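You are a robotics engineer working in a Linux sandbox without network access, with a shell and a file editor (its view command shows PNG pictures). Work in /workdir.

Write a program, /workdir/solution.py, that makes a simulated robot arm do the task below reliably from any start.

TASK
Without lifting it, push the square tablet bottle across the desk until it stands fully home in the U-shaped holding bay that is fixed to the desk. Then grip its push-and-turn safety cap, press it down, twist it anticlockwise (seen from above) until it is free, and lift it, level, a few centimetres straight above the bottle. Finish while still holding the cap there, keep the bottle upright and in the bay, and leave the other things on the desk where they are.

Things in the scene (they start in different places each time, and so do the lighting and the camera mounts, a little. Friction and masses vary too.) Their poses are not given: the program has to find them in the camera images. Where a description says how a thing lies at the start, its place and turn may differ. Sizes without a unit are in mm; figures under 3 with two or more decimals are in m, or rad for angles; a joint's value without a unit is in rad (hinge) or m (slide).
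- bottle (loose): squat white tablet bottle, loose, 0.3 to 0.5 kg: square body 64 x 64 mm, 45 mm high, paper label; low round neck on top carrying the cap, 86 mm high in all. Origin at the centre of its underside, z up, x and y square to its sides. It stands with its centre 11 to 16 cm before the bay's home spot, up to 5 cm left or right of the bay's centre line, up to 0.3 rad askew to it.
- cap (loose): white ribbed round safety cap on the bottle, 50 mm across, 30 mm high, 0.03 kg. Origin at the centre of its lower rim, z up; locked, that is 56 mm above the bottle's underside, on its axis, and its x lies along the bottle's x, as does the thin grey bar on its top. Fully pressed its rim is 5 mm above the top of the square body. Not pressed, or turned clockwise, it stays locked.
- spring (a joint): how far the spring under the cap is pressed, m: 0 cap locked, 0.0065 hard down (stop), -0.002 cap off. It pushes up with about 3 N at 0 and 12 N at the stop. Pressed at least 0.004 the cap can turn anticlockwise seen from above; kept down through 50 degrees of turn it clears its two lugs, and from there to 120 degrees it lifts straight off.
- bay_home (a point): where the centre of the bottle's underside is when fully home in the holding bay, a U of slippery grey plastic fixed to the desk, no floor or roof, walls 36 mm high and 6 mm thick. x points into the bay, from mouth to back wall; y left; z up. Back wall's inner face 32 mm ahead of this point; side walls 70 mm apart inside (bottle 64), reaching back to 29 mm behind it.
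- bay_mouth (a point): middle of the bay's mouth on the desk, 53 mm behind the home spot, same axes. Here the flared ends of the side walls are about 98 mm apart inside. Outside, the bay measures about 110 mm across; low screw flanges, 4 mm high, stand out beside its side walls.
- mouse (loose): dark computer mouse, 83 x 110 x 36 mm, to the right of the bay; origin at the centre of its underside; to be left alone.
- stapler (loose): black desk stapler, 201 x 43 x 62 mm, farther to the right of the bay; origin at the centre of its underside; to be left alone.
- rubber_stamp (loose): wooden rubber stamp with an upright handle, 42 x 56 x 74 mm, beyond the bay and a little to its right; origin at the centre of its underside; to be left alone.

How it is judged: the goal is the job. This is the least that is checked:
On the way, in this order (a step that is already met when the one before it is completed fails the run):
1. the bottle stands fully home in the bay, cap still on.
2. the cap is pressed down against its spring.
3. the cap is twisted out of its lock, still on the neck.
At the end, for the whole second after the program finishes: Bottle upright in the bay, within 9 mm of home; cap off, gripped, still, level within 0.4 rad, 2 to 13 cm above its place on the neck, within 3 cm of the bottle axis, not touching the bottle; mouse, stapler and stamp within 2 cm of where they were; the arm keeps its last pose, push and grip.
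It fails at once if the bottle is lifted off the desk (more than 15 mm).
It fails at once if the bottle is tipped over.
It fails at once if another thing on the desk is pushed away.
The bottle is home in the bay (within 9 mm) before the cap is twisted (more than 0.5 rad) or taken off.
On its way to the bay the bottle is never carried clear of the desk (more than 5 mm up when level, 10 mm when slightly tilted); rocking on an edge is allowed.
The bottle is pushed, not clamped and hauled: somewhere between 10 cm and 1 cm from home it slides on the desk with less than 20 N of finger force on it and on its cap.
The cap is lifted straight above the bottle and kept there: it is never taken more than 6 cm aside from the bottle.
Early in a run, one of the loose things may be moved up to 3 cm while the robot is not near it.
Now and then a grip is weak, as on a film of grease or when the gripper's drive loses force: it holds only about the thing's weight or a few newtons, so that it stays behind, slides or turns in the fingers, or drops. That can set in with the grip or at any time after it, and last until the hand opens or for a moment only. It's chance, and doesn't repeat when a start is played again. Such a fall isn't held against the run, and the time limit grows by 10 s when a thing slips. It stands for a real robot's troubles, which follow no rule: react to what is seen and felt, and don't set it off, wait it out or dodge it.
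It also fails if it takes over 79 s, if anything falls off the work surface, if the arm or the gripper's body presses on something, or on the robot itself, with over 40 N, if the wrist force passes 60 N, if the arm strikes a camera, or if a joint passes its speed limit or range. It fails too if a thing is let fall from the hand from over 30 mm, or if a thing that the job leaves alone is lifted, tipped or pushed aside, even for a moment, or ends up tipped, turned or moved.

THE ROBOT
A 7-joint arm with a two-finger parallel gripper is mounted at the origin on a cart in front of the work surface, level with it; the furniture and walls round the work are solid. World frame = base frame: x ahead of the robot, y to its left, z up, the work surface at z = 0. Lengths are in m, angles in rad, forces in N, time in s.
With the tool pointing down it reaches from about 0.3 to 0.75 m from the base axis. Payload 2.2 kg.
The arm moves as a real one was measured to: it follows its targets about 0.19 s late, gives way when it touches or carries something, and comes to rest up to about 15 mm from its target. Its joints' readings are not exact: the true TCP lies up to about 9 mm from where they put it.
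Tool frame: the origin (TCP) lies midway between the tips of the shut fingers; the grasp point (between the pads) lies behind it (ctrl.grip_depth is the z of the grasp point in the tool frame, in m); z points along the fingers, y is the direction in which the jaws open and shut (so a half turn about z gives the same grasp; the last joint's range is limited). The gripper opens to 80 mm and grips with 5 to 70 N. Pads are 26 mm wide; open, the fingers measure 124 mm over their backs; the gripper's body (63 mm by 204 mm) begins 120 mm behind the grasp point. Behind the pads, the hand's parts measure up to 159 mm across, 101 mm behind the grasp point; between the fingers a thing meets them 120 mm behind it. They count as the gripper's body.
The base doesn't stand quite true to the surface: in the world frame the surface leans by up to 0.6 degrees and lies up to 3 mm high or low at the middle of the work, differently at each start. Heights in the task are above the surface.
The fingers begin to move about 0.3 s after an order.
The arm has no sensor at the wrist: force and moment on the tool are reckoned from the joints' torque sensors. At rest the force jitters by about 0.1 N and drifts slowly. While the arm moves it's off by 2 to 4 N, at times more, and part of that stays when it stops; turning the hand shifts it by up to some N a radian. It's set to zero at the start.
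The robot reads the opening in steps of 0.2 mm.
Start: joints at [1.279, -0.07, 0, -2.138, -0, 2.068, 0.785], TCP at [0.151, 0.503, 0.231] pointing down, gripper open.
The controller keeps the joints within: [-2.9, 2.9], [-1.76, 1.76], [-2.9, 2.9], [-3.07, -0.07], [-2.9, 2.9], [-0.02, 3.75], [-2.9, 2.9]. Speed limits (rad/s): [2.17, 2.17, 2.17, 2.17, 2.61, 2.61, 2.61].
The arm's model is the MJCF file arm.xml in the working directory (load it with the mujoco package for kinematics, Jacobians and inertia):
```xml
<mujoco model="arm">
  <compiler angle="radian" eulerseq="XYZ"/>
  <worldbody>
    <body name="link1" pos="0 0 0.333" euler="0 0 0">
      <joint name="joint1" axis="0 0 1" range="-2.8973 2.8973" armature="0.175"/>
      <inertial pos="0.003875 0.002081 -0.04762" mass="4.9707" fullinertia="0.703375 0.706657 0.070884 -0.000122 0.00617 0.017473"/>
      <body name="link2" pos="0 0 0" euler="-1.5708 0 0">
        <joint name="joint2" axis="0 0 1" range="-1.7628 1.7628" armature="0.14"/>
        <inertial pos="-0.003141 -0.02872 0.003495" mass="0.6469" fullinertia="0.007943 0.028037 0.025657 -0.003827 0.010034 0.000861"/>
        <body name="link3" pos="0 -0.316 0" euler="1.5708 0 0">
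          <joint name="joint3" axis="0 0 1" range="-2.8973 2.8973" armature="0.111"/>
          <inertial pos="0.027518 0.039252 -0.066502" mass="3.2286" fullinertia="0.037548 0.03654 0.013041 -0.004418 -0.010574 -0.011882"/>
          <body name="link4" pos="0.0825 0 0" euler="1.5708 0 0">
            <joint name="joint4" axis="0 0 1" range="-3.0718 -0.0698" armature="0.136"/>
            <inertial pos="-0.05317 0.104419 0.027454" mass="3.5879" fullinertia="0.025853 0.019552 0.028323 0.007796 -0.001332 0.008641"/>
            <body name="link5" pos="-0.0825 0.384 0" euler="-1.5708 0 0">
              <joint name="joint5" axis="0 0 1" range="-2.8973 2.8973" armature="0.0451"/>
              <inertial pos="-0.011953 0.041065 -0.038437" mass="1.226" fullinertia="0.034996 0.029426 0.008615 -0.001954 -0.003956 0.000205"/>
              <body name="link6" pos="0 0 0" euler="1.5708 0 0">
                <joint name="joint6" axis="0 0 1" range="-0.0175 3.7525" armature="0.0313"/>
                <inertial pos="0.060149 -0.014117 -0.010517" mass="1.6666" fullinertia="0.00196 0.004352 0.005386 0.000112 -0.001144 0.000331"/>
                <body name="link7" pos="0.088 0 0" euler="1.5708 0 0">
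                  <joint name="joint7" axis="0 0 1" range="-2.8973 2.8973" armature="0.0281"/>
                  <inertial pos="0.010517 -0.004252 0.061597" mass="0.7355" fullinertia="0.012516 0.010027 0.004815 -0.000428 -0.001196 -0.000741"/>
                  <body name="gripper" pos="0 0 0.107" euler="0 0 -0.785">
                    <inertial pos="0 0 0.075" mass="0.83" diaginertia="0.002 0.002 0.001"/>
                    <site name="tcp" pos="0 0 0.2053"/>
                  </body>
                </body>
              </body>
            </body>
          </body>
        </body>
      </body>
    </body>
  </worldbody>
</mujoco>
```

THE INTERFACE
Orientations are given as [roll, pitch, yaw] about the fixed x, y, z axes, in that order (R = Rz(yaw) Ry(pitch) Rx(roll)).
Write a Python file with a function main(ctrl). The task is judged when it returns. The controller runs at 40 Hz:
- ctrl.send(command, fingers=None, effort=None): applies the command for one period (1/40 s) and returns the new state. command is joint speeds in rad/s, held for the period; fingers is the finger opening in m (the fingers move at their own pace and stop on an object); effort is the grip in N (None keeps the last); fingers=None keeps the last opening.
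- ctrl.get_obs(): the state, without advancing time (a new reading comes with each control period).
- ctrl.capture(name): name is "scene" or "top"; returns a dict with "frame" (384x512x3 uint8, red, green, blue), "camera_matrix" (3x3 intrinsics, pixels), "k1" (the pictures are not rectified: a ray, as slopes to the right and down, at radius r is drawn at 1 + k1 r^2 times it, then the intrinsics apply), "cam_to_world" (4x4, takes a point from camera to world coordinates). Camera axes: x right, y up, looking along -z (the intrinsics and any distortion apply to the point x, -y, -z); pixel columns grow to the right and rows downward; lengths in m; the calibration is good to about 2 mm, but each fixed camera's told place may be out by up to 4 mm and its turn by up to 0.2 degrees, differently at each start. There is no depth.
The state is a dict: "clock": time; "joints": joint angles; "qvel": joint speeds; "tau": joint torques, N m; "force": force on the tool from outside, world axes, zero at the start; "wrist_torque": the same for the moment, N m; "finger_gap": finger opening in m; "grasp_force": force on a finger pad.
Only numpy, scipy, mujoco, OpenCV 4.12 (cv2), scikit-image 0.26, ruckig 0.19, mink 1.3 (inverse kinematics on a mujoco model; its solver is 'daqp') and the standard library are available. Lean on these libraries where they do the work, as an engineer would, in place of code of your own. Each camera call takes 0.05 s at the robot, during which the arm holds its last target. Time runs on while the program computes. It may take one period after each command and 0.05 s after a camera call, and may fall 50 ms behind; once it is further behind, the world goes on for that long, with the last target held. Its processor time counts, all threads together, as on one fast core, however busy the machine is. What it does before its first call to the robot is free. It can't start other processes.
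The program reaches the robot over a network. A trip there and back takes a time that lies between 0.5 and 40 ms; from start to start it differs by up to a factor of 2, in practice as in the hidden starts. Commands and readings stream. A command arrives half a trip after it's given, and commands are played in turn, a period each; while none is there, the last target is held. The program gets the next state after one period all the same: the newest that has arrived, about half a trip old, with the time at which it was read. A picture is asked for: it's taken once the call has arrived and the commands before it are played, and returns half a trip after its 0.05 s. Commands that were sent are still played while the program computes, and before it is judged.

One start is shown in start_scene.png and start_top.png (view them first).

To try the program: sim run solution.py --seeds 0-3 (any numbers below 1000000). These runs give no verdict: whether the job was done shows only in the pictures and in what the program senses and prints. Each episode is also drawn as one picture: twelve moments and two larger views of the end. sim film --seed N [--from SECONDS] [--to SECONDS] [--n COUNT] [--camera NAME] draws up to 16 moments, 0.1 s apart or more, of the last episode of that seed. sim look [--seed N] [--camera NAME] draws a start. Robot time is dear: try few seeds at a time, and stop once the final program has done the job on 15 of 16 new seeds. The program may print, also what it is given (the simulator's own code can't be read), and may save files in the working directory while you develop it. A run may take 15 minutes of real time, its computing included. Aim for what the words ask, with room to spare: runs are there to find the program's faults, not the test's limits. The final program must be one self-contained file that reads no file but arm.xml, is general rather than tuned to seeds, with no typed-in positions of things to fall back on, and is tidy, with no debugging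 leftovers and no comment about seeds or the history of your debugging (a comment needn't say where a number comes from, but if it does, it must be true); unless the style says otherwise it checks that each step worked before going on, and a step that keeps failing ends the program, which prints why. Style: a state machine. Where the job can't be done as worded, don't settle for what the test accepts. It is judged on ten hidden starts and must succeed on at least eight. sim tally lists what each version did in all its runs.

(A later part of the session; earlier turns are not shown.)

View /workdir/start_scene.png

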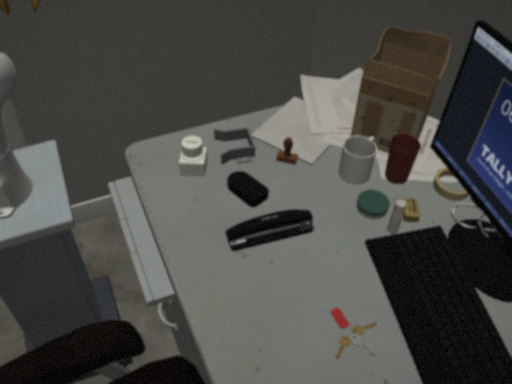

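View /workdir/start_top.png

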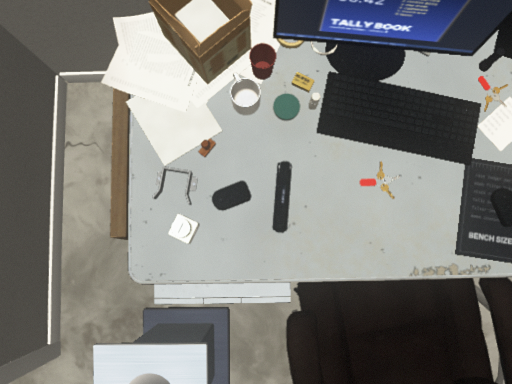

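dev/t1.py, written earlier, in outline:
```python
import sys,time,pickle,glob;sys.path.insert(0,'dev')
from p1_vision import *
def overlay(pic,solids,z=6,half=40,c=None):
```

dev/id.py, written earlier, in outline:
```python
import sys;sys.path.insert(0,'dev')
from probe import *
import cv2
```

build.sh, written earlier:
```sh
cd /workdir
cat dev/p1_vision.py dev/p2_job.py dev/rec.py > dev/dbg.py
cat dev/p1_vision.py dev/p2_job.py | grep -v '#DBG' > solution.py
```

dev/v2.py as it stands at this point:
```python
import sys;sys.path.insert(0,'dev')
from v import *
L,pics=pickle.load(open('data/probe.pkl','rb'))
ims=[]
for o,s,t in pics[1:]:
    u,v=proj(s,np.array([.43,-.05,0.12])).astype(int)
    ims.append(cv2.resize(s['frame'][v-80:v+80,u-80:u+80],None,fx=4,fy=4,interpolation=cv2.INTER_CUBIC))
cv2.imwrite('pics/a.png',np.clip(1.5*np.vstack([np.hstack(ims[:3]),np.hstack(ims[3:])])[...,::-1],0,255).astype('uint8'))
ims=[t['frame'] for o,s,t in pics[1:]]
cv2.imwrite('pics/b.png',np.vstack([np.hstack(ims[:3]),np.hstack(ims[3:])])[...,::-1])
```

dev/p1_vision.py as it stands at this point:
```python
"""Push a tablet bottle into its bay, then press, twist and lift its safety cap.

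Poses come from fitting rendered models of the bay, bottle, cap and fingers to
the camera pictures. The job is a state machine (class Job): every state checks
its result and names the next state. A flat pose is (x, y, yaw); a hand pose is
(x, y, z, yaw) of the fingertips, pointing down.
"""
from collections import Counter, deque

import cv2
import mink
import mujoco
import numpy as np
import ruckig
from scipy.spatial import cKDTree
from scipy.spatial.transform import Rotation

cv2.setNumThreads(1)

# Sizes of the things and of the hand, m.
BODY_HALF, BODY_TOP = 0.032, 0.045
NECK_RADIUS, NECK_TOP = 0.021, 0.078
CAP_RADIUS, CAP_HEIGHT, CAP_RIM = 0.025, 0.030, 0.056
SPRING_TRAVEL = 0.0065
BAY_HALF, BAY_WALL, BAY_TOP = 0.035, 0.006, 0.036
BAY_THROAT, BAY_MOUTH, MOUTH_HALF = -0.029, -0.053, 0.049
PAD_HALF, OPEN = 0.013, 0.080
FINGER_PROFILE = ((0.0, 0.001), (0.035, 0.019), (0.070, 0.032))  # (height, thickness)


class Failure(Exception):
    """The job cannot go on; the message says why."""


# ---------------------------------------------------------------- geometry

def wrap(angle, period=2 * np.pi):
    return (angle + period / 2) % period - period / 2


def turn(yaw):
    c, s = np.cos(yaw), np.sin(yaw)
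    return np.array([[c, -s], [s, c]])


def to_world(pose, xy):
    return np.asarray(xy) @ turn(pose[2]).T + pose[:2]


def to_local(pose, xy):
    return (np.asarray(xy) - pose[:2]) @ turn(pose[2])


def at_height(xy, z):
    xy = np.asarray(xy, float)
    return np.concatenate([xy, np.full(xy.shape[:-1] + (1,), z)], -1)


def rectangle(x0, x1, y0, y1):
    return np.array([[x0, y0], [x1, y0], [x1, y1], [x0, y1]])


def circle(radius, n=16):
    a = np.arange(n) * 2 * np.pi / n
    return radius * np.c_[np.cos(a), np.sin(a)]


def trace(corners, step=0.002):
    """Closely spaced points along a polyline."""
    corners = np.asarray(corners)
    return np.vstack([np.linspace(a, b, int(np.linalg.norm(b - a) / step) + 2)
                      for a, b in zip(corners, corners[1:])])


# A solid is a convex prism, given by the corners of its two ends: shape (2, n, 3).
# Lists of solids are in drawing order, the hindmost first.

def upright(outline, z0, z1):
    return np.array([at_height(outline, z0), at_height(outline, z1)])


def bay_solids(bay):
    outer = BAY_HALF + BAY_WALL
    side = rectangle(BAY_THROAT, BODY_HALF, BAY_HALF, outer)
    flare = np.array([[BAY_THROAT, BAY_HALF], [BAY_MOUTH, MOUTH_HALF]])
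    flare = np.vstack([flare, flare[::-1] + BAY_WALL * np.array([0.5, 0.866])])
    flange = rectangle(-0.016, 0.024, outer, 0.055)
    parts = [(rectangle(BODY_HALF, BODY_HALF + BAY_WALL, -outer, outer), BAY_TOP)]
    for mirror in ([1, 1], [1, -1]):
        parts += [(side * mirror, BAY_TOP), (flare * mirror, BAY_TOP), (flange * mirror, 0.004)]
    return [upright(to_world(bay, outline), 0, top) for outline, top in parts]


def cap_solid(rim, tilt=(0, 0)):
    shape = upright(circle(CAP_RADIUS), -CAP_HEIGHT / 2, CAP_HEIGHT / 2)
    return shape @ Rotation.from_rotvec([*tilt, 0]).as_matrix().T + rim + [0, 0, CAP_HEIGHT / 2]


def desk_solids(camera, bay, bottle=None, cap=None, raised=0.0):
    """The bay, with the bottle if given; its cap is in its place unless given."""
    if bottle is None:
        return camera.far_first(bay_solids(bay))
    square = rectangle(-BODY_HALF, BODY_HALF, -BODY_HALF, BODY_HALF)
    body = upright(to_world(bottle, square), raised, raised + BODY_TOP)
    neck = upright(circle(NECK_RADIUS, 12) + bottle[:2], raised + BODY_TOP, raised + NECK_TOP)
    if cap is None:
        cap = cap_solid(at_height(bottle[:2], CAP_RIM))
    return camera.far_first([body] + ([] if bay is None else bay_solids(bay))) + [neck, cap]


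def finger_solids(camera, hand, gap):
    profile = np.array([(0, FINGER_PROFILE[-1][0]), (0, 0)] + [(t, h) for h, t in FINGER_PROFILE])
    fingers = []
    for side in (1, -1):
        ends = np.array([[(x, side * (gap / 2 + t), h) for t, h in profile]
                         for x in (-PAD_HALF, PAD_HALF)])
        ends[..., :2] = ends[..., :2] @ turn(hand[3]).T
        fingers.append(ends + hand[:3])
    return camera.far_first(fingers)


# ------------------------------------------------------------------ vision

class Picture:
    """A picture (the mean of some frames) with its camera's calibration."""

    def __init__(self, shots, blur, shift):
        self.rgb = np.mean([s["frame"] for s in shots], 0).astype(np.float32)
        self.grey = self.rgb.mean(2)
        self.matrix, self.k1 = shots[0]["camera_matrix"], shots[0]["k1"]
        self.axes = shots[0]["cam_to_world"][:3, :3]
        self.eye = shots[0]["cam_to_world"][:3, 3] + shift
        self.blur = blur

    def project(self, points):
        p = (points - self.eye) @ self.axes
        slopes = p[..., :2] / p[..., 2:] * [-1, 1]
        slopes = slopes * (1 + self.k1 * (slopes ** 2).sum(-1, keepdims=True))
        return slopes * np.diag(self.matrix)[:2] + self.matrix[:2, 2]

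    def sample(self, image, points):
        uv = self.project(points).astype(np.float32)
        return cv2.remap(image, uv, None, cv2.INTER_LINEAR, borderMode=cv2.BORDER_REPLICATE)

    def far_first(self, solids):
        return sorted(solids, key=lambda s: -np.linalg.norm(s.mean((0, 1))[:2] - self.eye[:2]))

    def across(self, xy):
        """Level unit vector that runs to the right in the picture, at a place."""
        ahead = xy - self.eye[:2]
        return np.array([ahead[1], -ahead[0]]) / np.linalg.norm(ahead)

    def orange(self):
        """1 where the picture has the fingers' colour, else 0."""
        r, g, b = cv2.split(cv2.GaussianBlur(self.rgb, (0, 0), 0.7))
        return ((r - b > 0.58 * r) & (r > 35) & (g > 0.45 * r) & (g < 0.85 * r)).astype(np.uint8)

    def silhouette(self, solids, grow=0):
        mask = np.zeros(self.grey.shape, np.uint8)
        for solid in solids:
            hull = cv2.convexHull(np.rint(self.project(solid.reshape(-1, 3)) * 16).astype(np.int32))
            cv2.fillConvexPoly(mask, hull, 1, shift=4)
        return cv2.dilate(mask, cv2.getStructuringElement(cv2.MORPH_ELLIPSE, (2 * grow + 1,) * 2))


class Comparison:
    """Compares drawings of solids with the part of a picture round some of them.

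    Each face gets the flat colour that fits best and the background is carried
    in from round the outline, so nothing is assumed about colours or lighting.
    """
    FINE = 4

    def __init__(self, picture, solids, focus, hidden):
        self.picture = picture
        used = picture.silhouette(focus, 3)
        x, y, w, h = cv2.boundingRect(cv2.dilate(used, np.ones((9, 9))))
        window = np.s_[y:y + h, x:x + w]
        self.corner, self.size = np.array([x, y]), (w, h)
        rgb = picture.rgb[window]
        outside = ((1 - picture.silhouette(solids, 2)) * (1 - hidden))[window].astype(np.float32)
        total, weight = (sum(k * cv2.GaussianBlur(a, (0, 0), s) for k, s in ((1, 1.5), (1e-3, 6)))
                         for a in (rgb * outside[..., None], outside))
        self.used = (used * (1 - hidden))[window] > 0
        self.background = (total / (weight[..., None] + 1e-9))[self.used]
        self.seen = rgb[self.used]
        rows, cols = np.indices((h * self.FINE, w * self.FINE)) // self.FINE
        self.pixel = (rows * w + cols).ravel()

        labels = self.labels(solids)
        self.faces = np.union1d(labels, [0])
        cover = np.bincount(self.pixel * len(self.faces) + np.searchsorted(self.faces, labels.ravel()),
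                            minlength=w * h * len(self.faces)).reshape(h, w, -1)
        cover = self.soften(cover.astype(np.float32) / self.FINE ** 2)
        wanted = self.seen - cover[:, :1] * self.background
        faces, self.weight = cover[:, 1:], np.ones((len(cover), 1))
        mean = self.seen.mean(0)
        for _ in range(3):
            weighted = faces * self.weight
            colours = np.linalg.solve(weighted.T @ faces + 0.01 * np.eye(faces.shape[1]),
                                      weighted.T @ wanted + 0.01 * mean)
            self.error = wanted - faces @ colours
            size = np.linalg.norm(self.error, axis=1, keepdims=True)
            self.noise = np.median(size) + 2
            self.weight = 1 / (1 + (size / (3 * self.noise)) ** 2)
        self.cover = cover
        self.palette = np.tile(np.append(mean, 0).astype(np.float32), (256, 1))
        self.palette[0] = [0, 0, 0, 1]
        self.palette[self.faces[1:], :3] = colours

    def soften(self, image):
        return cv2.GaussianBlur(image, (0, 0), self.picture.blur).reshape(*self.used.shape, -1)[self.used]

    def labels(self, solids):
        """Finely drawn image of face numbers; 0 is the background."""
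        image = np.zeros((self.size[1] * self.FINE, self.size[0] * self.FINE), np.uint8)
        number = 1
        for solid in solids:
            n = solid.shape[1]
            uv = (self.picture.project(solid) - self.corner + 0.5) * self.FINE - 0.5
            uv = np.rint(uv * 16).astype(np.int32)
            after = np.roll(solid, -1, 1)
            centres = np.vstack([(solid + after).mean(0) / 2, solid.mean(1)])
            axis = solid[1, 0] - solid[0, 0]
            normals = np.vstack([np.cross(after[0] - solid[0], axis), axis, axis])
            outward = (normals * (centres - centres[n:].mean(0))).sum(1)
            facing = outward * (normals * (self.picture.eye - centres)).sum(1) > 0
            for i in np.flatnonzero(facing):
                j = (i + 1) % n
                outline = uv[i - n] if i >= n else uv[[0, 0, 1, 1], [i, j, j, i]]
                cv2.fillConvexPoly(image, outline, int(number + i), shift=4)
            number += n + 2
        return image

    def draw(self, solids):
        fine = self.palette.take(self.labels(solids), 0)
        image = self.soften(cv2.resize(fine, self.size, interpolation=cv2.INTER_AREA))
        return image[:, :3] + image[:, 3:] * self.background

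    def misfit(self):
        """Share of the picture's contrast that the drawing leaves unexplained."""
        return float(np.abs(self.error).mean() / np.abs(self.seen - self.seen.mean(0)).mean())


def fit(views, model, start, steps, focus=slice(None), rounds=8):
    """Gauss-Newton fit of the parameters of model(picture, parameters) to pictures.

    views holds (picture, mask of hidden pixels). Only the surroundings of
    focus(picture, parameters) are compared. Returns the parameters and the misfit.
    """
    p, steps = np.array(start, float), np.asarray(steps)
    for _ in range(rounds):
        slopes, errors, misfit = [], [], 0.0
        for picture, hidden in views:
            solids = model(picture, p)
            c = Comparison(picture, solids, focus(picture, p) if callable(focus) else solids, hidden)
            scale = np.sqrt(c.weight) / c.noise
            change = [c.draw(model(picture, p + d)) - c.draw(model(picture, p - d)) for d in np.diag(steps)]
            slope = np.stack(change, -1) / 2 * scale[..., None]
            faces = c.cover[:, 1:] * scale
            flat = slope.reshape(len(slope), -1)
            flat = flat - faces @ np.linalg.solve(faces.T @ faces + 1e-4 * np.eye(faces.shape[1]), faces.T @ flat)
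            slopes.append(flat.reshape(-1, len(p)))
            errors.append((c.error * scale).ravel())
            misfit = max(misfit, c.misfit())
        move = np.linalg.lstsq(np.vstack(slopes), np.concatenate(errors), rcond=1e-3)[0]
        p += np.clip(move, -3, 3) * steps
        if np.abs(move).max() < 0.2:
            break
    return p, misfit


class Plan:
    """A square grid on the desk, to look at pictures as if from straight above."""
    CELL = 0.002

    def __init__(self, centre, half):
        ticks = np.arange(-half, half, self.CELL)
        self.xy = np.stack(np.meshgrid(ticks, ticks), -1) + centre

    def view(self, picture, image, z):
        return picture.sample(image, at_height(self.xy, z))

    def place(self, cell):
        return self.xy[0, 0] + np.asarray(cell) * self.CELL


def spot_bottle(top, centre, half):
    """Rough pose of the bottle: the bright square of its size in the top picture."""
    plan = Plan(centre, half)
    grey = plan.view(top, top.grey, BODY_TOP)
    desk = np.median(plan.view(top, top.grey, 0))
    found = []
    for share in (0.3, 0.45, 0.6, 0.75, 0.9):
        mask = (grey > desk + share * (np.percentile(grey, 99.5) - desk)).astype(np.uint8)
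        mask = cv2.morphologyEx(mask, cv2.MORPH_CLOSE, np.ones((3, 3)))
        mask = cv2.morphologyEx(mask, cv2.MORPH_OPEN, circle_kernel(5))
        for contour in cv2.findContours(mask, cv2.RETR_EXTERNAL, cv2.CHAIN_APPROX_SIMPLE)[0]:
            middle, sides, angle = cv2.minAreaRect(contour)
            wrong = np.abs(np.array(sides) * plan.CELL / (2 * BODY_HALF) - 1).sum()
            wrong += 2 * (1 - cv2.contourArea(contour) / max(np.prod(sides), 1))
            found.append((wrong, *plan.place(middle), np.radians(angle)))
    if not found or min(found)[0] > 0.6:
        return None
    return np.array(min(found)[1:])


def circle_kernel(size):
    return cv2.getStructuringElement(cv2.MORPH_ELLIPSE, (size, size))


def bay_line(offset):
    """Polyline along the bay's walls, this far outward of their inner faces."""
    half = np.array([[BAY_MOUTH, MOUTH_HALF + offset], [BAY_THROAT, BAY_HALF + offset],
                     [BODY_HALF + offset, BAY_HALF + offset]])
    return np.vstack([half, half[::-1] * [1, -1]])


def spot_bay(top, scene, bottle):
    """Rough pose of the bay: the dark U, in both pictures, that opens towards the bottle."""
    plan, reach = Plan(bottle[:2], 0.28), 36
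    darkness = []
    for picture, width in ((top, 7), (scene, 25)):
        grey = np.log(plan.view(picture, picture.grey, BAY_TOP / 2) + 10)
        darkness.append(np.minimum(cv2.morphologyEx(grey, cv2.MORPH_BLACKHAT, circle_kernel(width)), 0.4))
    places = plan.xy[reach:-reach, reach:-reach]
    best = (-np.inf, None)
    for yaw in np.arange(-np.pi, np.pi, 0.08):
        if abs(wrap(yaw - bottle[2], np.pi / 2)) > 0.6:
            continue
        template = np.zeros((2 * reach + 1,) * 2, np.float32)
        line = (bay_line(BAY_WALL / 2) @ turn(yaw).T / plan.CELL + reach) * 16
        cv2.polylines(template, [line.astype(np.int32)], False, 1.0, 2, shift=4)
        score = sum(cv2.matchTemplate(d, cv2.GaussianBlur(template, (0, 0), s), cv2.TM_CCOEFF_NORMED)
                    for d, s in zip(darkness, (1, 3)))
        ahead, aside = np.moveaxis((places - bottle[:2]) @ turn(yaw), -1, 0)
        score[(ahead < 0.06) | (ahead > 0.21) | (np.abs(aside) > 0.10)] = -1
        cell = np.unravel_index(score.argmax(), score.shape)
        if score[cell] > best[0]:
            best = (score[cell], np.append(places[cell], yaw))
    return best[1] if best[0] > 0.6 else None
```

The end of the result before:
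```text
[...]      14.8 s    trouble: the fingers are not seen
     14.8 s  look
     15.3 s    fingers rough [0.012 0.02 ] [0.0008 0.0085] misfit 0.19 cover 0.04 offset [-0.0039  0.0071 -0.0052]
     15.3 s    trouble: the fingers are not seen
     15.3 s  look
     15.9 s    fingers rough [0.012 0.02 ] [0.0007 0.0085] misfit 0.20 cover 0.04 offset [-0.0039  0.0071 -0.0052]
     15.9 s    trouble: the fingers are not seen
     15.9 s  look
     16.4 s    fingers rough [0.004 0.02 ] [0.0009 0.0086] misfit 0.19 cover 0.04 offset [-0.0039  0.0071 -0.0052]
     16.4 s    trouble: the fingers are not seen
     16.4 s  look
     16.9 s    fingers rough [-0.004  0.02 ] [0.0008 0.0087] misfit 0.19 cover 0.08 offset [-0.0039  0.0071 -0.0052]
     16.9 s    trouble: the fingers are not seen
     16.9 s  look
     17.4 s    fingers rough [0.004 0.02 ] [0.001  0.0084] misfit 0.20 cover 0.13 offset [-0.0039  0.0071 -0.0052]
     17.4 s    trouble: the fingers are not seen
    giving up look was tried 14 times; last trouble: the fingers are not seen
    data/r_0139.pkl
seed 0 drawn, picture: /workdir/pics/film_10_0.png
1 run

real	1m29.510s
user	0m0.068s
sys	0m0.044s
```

```bash
cd /workdir; cat > dev/t4.py <<'E'
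import sys;sys.path.insert(0,'dev')
from t1 import *
L,P=pickle.load(open('data/r_0139.pkl','rb'));ims=[]
for k in (3,6):
    n,s,o,hand,bay,b,off=P[k];sc=Picture([s,P[k+1][1]],1.,0);print(n,hand)
    f=finger_solids(sc,hand,o['finger_gap']);ims.append(overlay(sc,f,6,50))
    u,v=sc.project(hand[:3]).astype(int);print(sc.rgb[v-24:v:4,u-6:u+4:3].round().reshape(6,-1))
    sc.rgb=np.repeat(sc.orange()[...,None],3,2).astype('f');ims.append(overlay(sc,f,6,50))
sheet(ims,'pics/a.png',2)
E
python dev/t4.py
```

View /workdir/pics/a.png

```text
scene [ 0.5205 -0.1764  0.1282  1.34  ]
[[103.  76.  40.  78.  59.  32.  98.  74.  39.  98.  74.  38.]
 [100.  74.  40.  78.  58.  34.  95.  71.  38.  94.  68.  37.]
 [100.  74.  40.  84.  63.  36.  96.  71.  42.  98.  72.  40.]
 [103.  77.  41.  84.  63.  38.  87.  66.  36.  90.  68.  35.]
 [ 98.  73.  41.  80.  60.  36.  84.  62.  34.  85.  64.  38.]
 [ 84.  67.  46.  76.  57.  32.  83.  62.  38.  94.  83.  70.]]
scene [ 0.3991  0.0284  0.1158 -0.2532]
[[64. 51. 30. 62. 46. 26. 70. 53. 30. 64. 64. 58.]
 [64. 48. 30. 64. 50. 28. 68. 52. 28. 65. 59. 54.]
 [88. 67. 36. 82. 59. 32. 74. 56. 30. 64. 57. 45.]
 [62. 48. 26. 62. 46. 26. 62. 47. 28. 64. 52. 36.]
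 [64. 50. 29. 60. 46. 24. 62. 46. 28. 65. 51. 34.]
 [59. 50. 34. 62. 48. 28. 60. 46. 28. 64. 52. 37.]]
```

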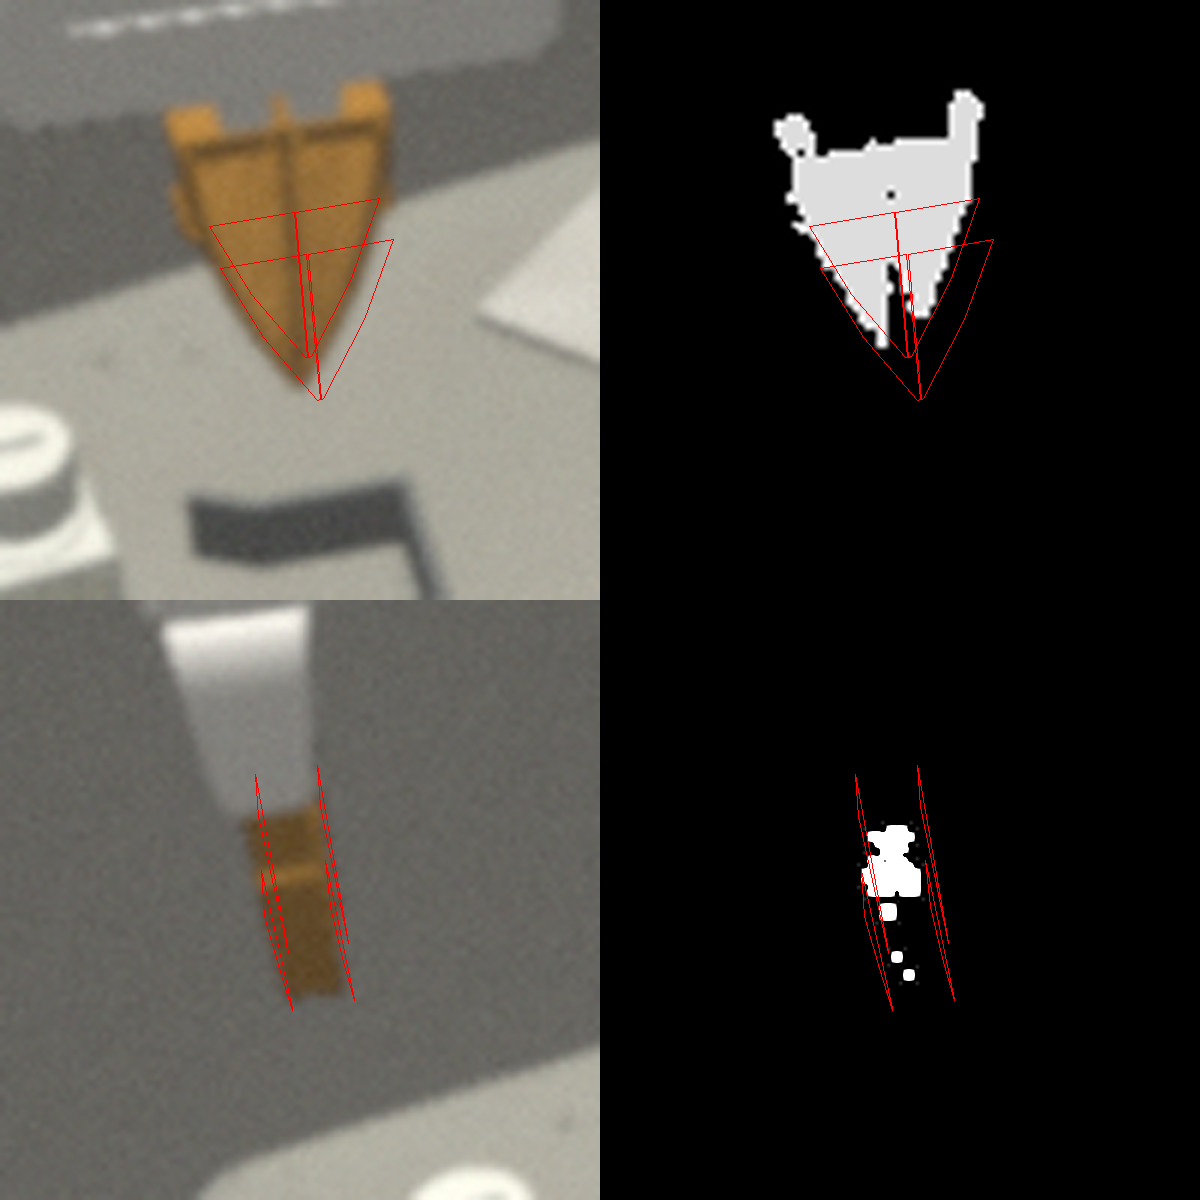

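```bash
cd /workdir; python - <<'E'
s=open('dev/p1_vision.py').read()
a=s.index('        r, g, b = cv2.split');b=s.index('    def silhouette')
s=s[:a]+'''        rgb = cv2.GaussianBlur(self.rgb, (0, 0), 0.7)
        warmth = np.log((rgb[..., 0] + 5) / (rgb[..., 2] + 5))
        return (warmth - np.median(warmth) > 0.3).astype(np.uint8)

'''+s[b:]
open('dev/p1_vision.py','w').write(s)
E
sh dev/build.sh; time sim run dev/dbg.py --seeds 0-1
```

```text
seed 0: ran (47.84 s, 0.42 s of it while the program computed)
  peaks (forces smoothed over 0.04 s; joint_speed as a share of its limit): {'wrist_N': 22.28, 'joint_speed': 0.73}
  printed:
      0.0 s  survey
      0.0 s    bottle [ 0.4122 -0.111   1.4787  0.0569] top [ 0.4145 -0.1179  1.4856] misfit 0.15
      0.0 s    bay [ 0.523  -0.1779 -0.2343] rough [ 0.5222 -0.187  -0.2616] misfit 0.12
      0.0 s  touch_desk
      4.1 s    fingers rough [2.08166817e-17 1.60000000e-02] [-0.0037  0.0073] misfit 0.33 cover 0.91 offset [0. 0. 0.]
      7.4 s    touch 0.0052
      8.6 s  look
     10.8 s    fingers rough [2.08166817e-17 8.00000000e-03] [0.0002 0.0076] misfit 0.20 cover 0.79 offset [-0.0037  0.0073 -0.0052]
     10.8 s    bottle [ 0.4121 -0.1111  1.4803  0.057 ] top [ 0.4124 -0.1111  1.4781] misfit 0.15
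     10.8 s    bottle 123 mm before home, 39 mm left, 0.14 rad askew
     10.8 s  push_across
     10.8 s    room 0.0080 gap 0.03 full 0.0477
     18.8 s  look
     20.6 s    fingers rough [2.08166817e-17 4.00000000e-03] [0.0005 0.0009] misfit 0.20 cover 0.79 offset [-0.0035  0.0149 -0.0052]
     20.6 s    bottle [ 0.395  -0.1522  1.3321  0.057 ] top [ 0.3955 -0.1518  1.3327] misfit 0.15
     20.6 s    bottle 131 mm before home, -5 mm left, -0.00 rad askew
     20.6 s  push_home
     29.0 s    stopped [-0.0005 -0.0003] force [-5.  -5.6  2. ]
     31.3 s  look
     32.8 s    fingers rough [2.08166817e-17 4.00000000e-03] [-0.0023 -0.0081] misfit 0.21 cover 0.68 offset [-0.003   0.0158 -0.0052]
     32.8 s    bottle [ 0.523  -0.1785  1.3475  0.0573] top [ 0.5224 -0.1768  1.3402] misfit 0.10
     32.8 s    bottle -0 mm before home, -1 mm left, 0.01 rad askew
     32.8 s    turn 1
     32.8 s  grip
     37.8 s  press
     39.8 s    pressed 0.0066 force [  4.  -15.3  15.8] rest -0.7 cmd 25.2
     39.8 s  twist
     42.1 s    held [ 0.0542 -0.0336 -0.0014] expected 0.0499 misfit 0.16
     42.1 s    turn 91
     42.1 s  lift
     46.1 s  check
     46.1 s    held [ 0.1016 -0.054  -0.0013] expected 0.0969 misfit 0.18
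     46.4 s  done: the bottle is home and its cap is held above it
    data/r_0139.pkl
seed 1: ran (46.65 s, 0.42 s of it while the program computed)
  peaks (forces smoothed over 0.04 s; joint_speed as a share of its limit): {'wrist_N': 18.59, 'joint_speed': 0.67}
  printed:
      0.0 s  survey
      0.0 s    bottle [ 0.4105 -0.1676  0.1386  0.0568] top [ 0.4061 -0.1627  0.1383] misfit 0.16
      0.0 s    bay [ 0.5447 -0.1303 -0.0327] rough [ 0.5405 -0.1296 -0.0216] misfit 0.12
      0.0 s  touch_desk
      4.0 s    fingers rough [-0.004  0.004] [-0.0037  0.0027] misfit 0.32 cover 0.95 offset [0. 0. 0.]
      7.5 s    touch 0.0017
      8.7 s  look
     10.7 s    fingers rough [2.08166817e-17 4.00000000e-03] [-0.0002  0.0028] misfit 0.17 cover 0.85 offset [-0.0037  0.0027 -0.0017]
     10.7 s    bottle [ 0.4106 -0.1675  0.1382  0.0568] top [ 0.4104 -0.1679  0.1342] misfit 0.16
     10.7 s    bottle 133 mm before home, -42 mm left, 0.17 rad askew
     10.7 s  push_across
     10.7 s    room 0.0080 gap 0.03 full 0.0471
     18.9 s  look
     21.0 s    fingers rough [2.08166817e-17 4.00000000e-03] [-0.0001 -0.0002] misfit 0.16 cover 0.85 offset [-0.0039  0.0055 -0.0017]
     21.0 s    bottle [ 0.4124 -0.1264  1.532   0.0573] top [ 0.4129 -0.1262  1.5533] misfit 0.15
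     21.0 s    bottle 132 mm before home, -0 mm left, -0.01 rad askew
     21.0 s  push_home
     29.4 s    stopped [-0.0004  0.    ] force [-15.8   0.1   1.9]
     31.6 s  look
     33.1 s    fingers rough [0.004 0.008] [0.0014 0.0012] misfit 0.19 cover 0.89 offset [-0.004   0.0053 -0.0017]
     33.1 s    bottle [ 0.545  -0.1317  1.5381  0.0575] top [ 0.5448 -0.1304  1.5556] misfit 0.11
     33.1 s    bottle -0 mm before home, -1 mm left, -0.00 rad askew
     33.1 s    turn 2
     33.1 s  grip
     37.5 s  press
     39.5 s    pressed 0.0071 force [-0.8  1.9 17.3] rest 0.8 cmd 26.8
     39.5 s  twist
     41.9 s    held [ 0.0498 -0.0712 -0.0007] expected 0.0496 misfit 0.18
     41.9 s    turn 90
     41.9 s  lift
     45.0 s  check
     45.0 s    held [ 0.0974 -0.0656 -0.0001] expected 0.0975 misfit 0.20
     45.2 s  done: the bottle is home and its cap is held above it
    data/r_4732.pkl
seed 0 drawn, picture: /workdir/pics/film_12_0.png
seed 1 drawn, picture: /workdir/pics/film_12_1.png
2 run

real	2m17.882s
user	0m0.071s
sys	0m0.021s
```

View /workdir/pics/film_12_0.png

```bash
cd /workdir; cat > dev/show.py <<'E'
import sys;sys.path.insert(0,'dev')
from t1 import *
from id import plot,fk
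L,P=pickle.load(open(f'data/r_{sys.argv[1]}.pkl','rb'));ims=[]
t0=float(sys.argv[2]) if len(sys.argv)>2 else 0;t1=float(sys.argv[3]) if len(sys.argv)>3 else 99
last=-1
for n,s,o,hand,bay,b,off in P:
    if n=='scene' and o['clock']!=last and bay is not None and t0<=o['clock']<=t1:
        last=o['clock'];sc=Picture([s],1.,0);im=overlay(sc,finger_solids(sc,hand,o['finger_gap']),6,40,hand[:3]-[0,0,.015]).copy()
        cv2.putText(im,'%.1f'%last,(5,20),0,.7,(0,255,0));ims.append(im)
sheet(ims,'pics/a.png')
L=[l for l in L if t0<=l['clock']<=t1];A={k:np.array([l[k] for l in L]) for k in L[0]}
F=[fk(q) for q in A['joints']];p=np.array([f[0] for f in F])+A['offset'];tilt=np.array([f[1][:2,2] for f in F])
print(A['clock'][[0,-1]])
plot([('z',np.c_[p[:,2],A['goal'][:,2]]),('xy',p[:,:2]-p[-1,:2]),('err',np.clip(p-np.roll(A['goal'][:,:3],9,0),-.008,.008)),('tilt',tilt),('F',np.c_[A['force'],A['df']]),('M',A['wrist_torque']),('gap',A['finger_gap']),('gf',A['grasp_force']),('q7',A['joints'][:,6])],'pics/b.png',H=150)
E
python dev/show.py 0139
```

View /workdir/pics/a.png

View /workdir/pics/b.png

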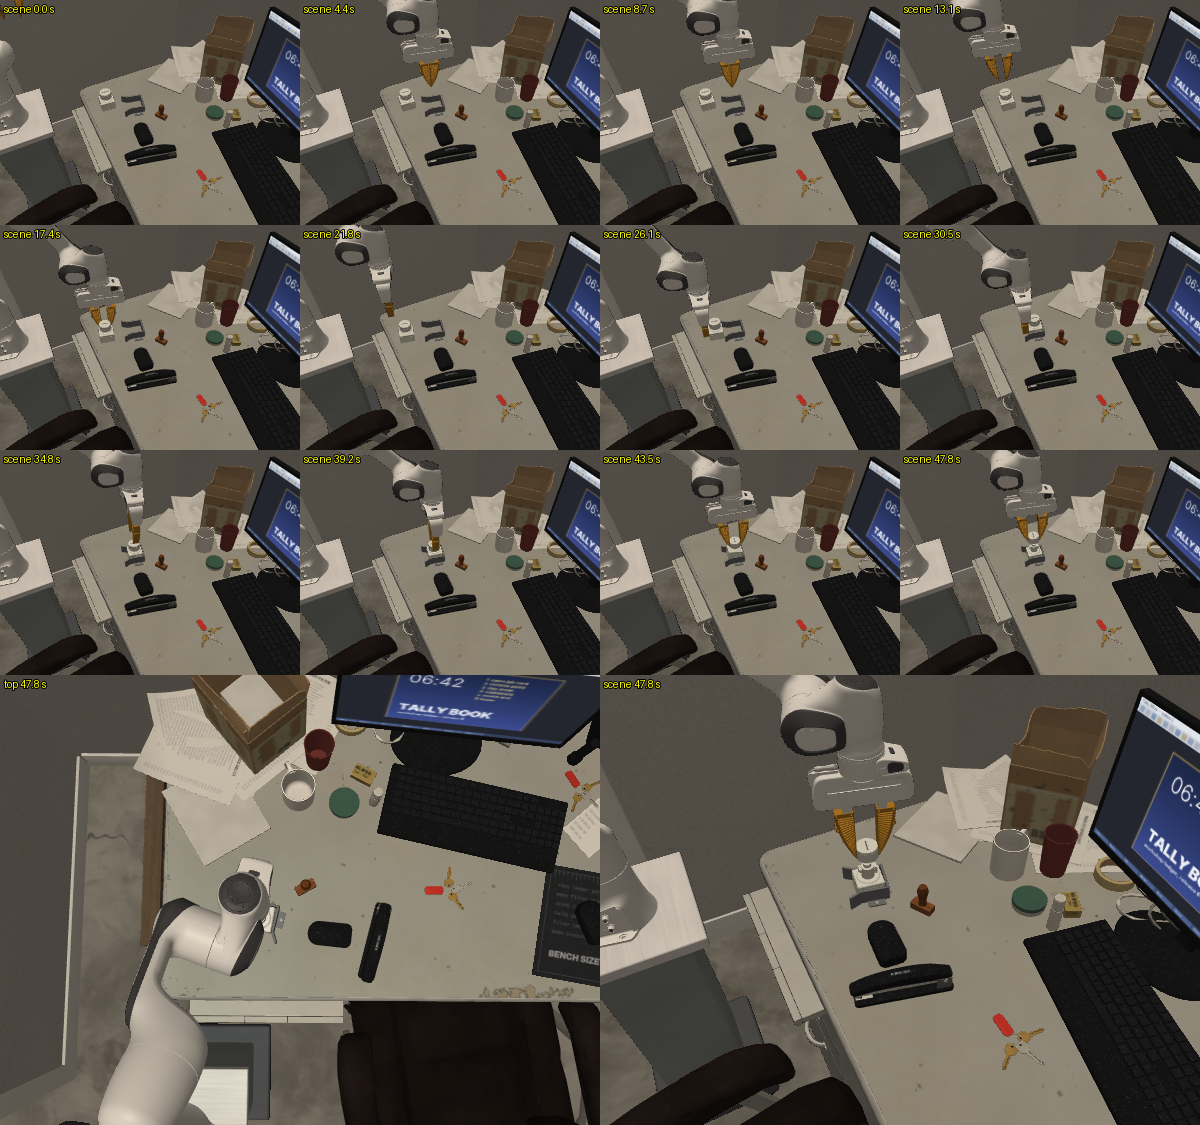

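```text
[ 0.483 46.375]
```

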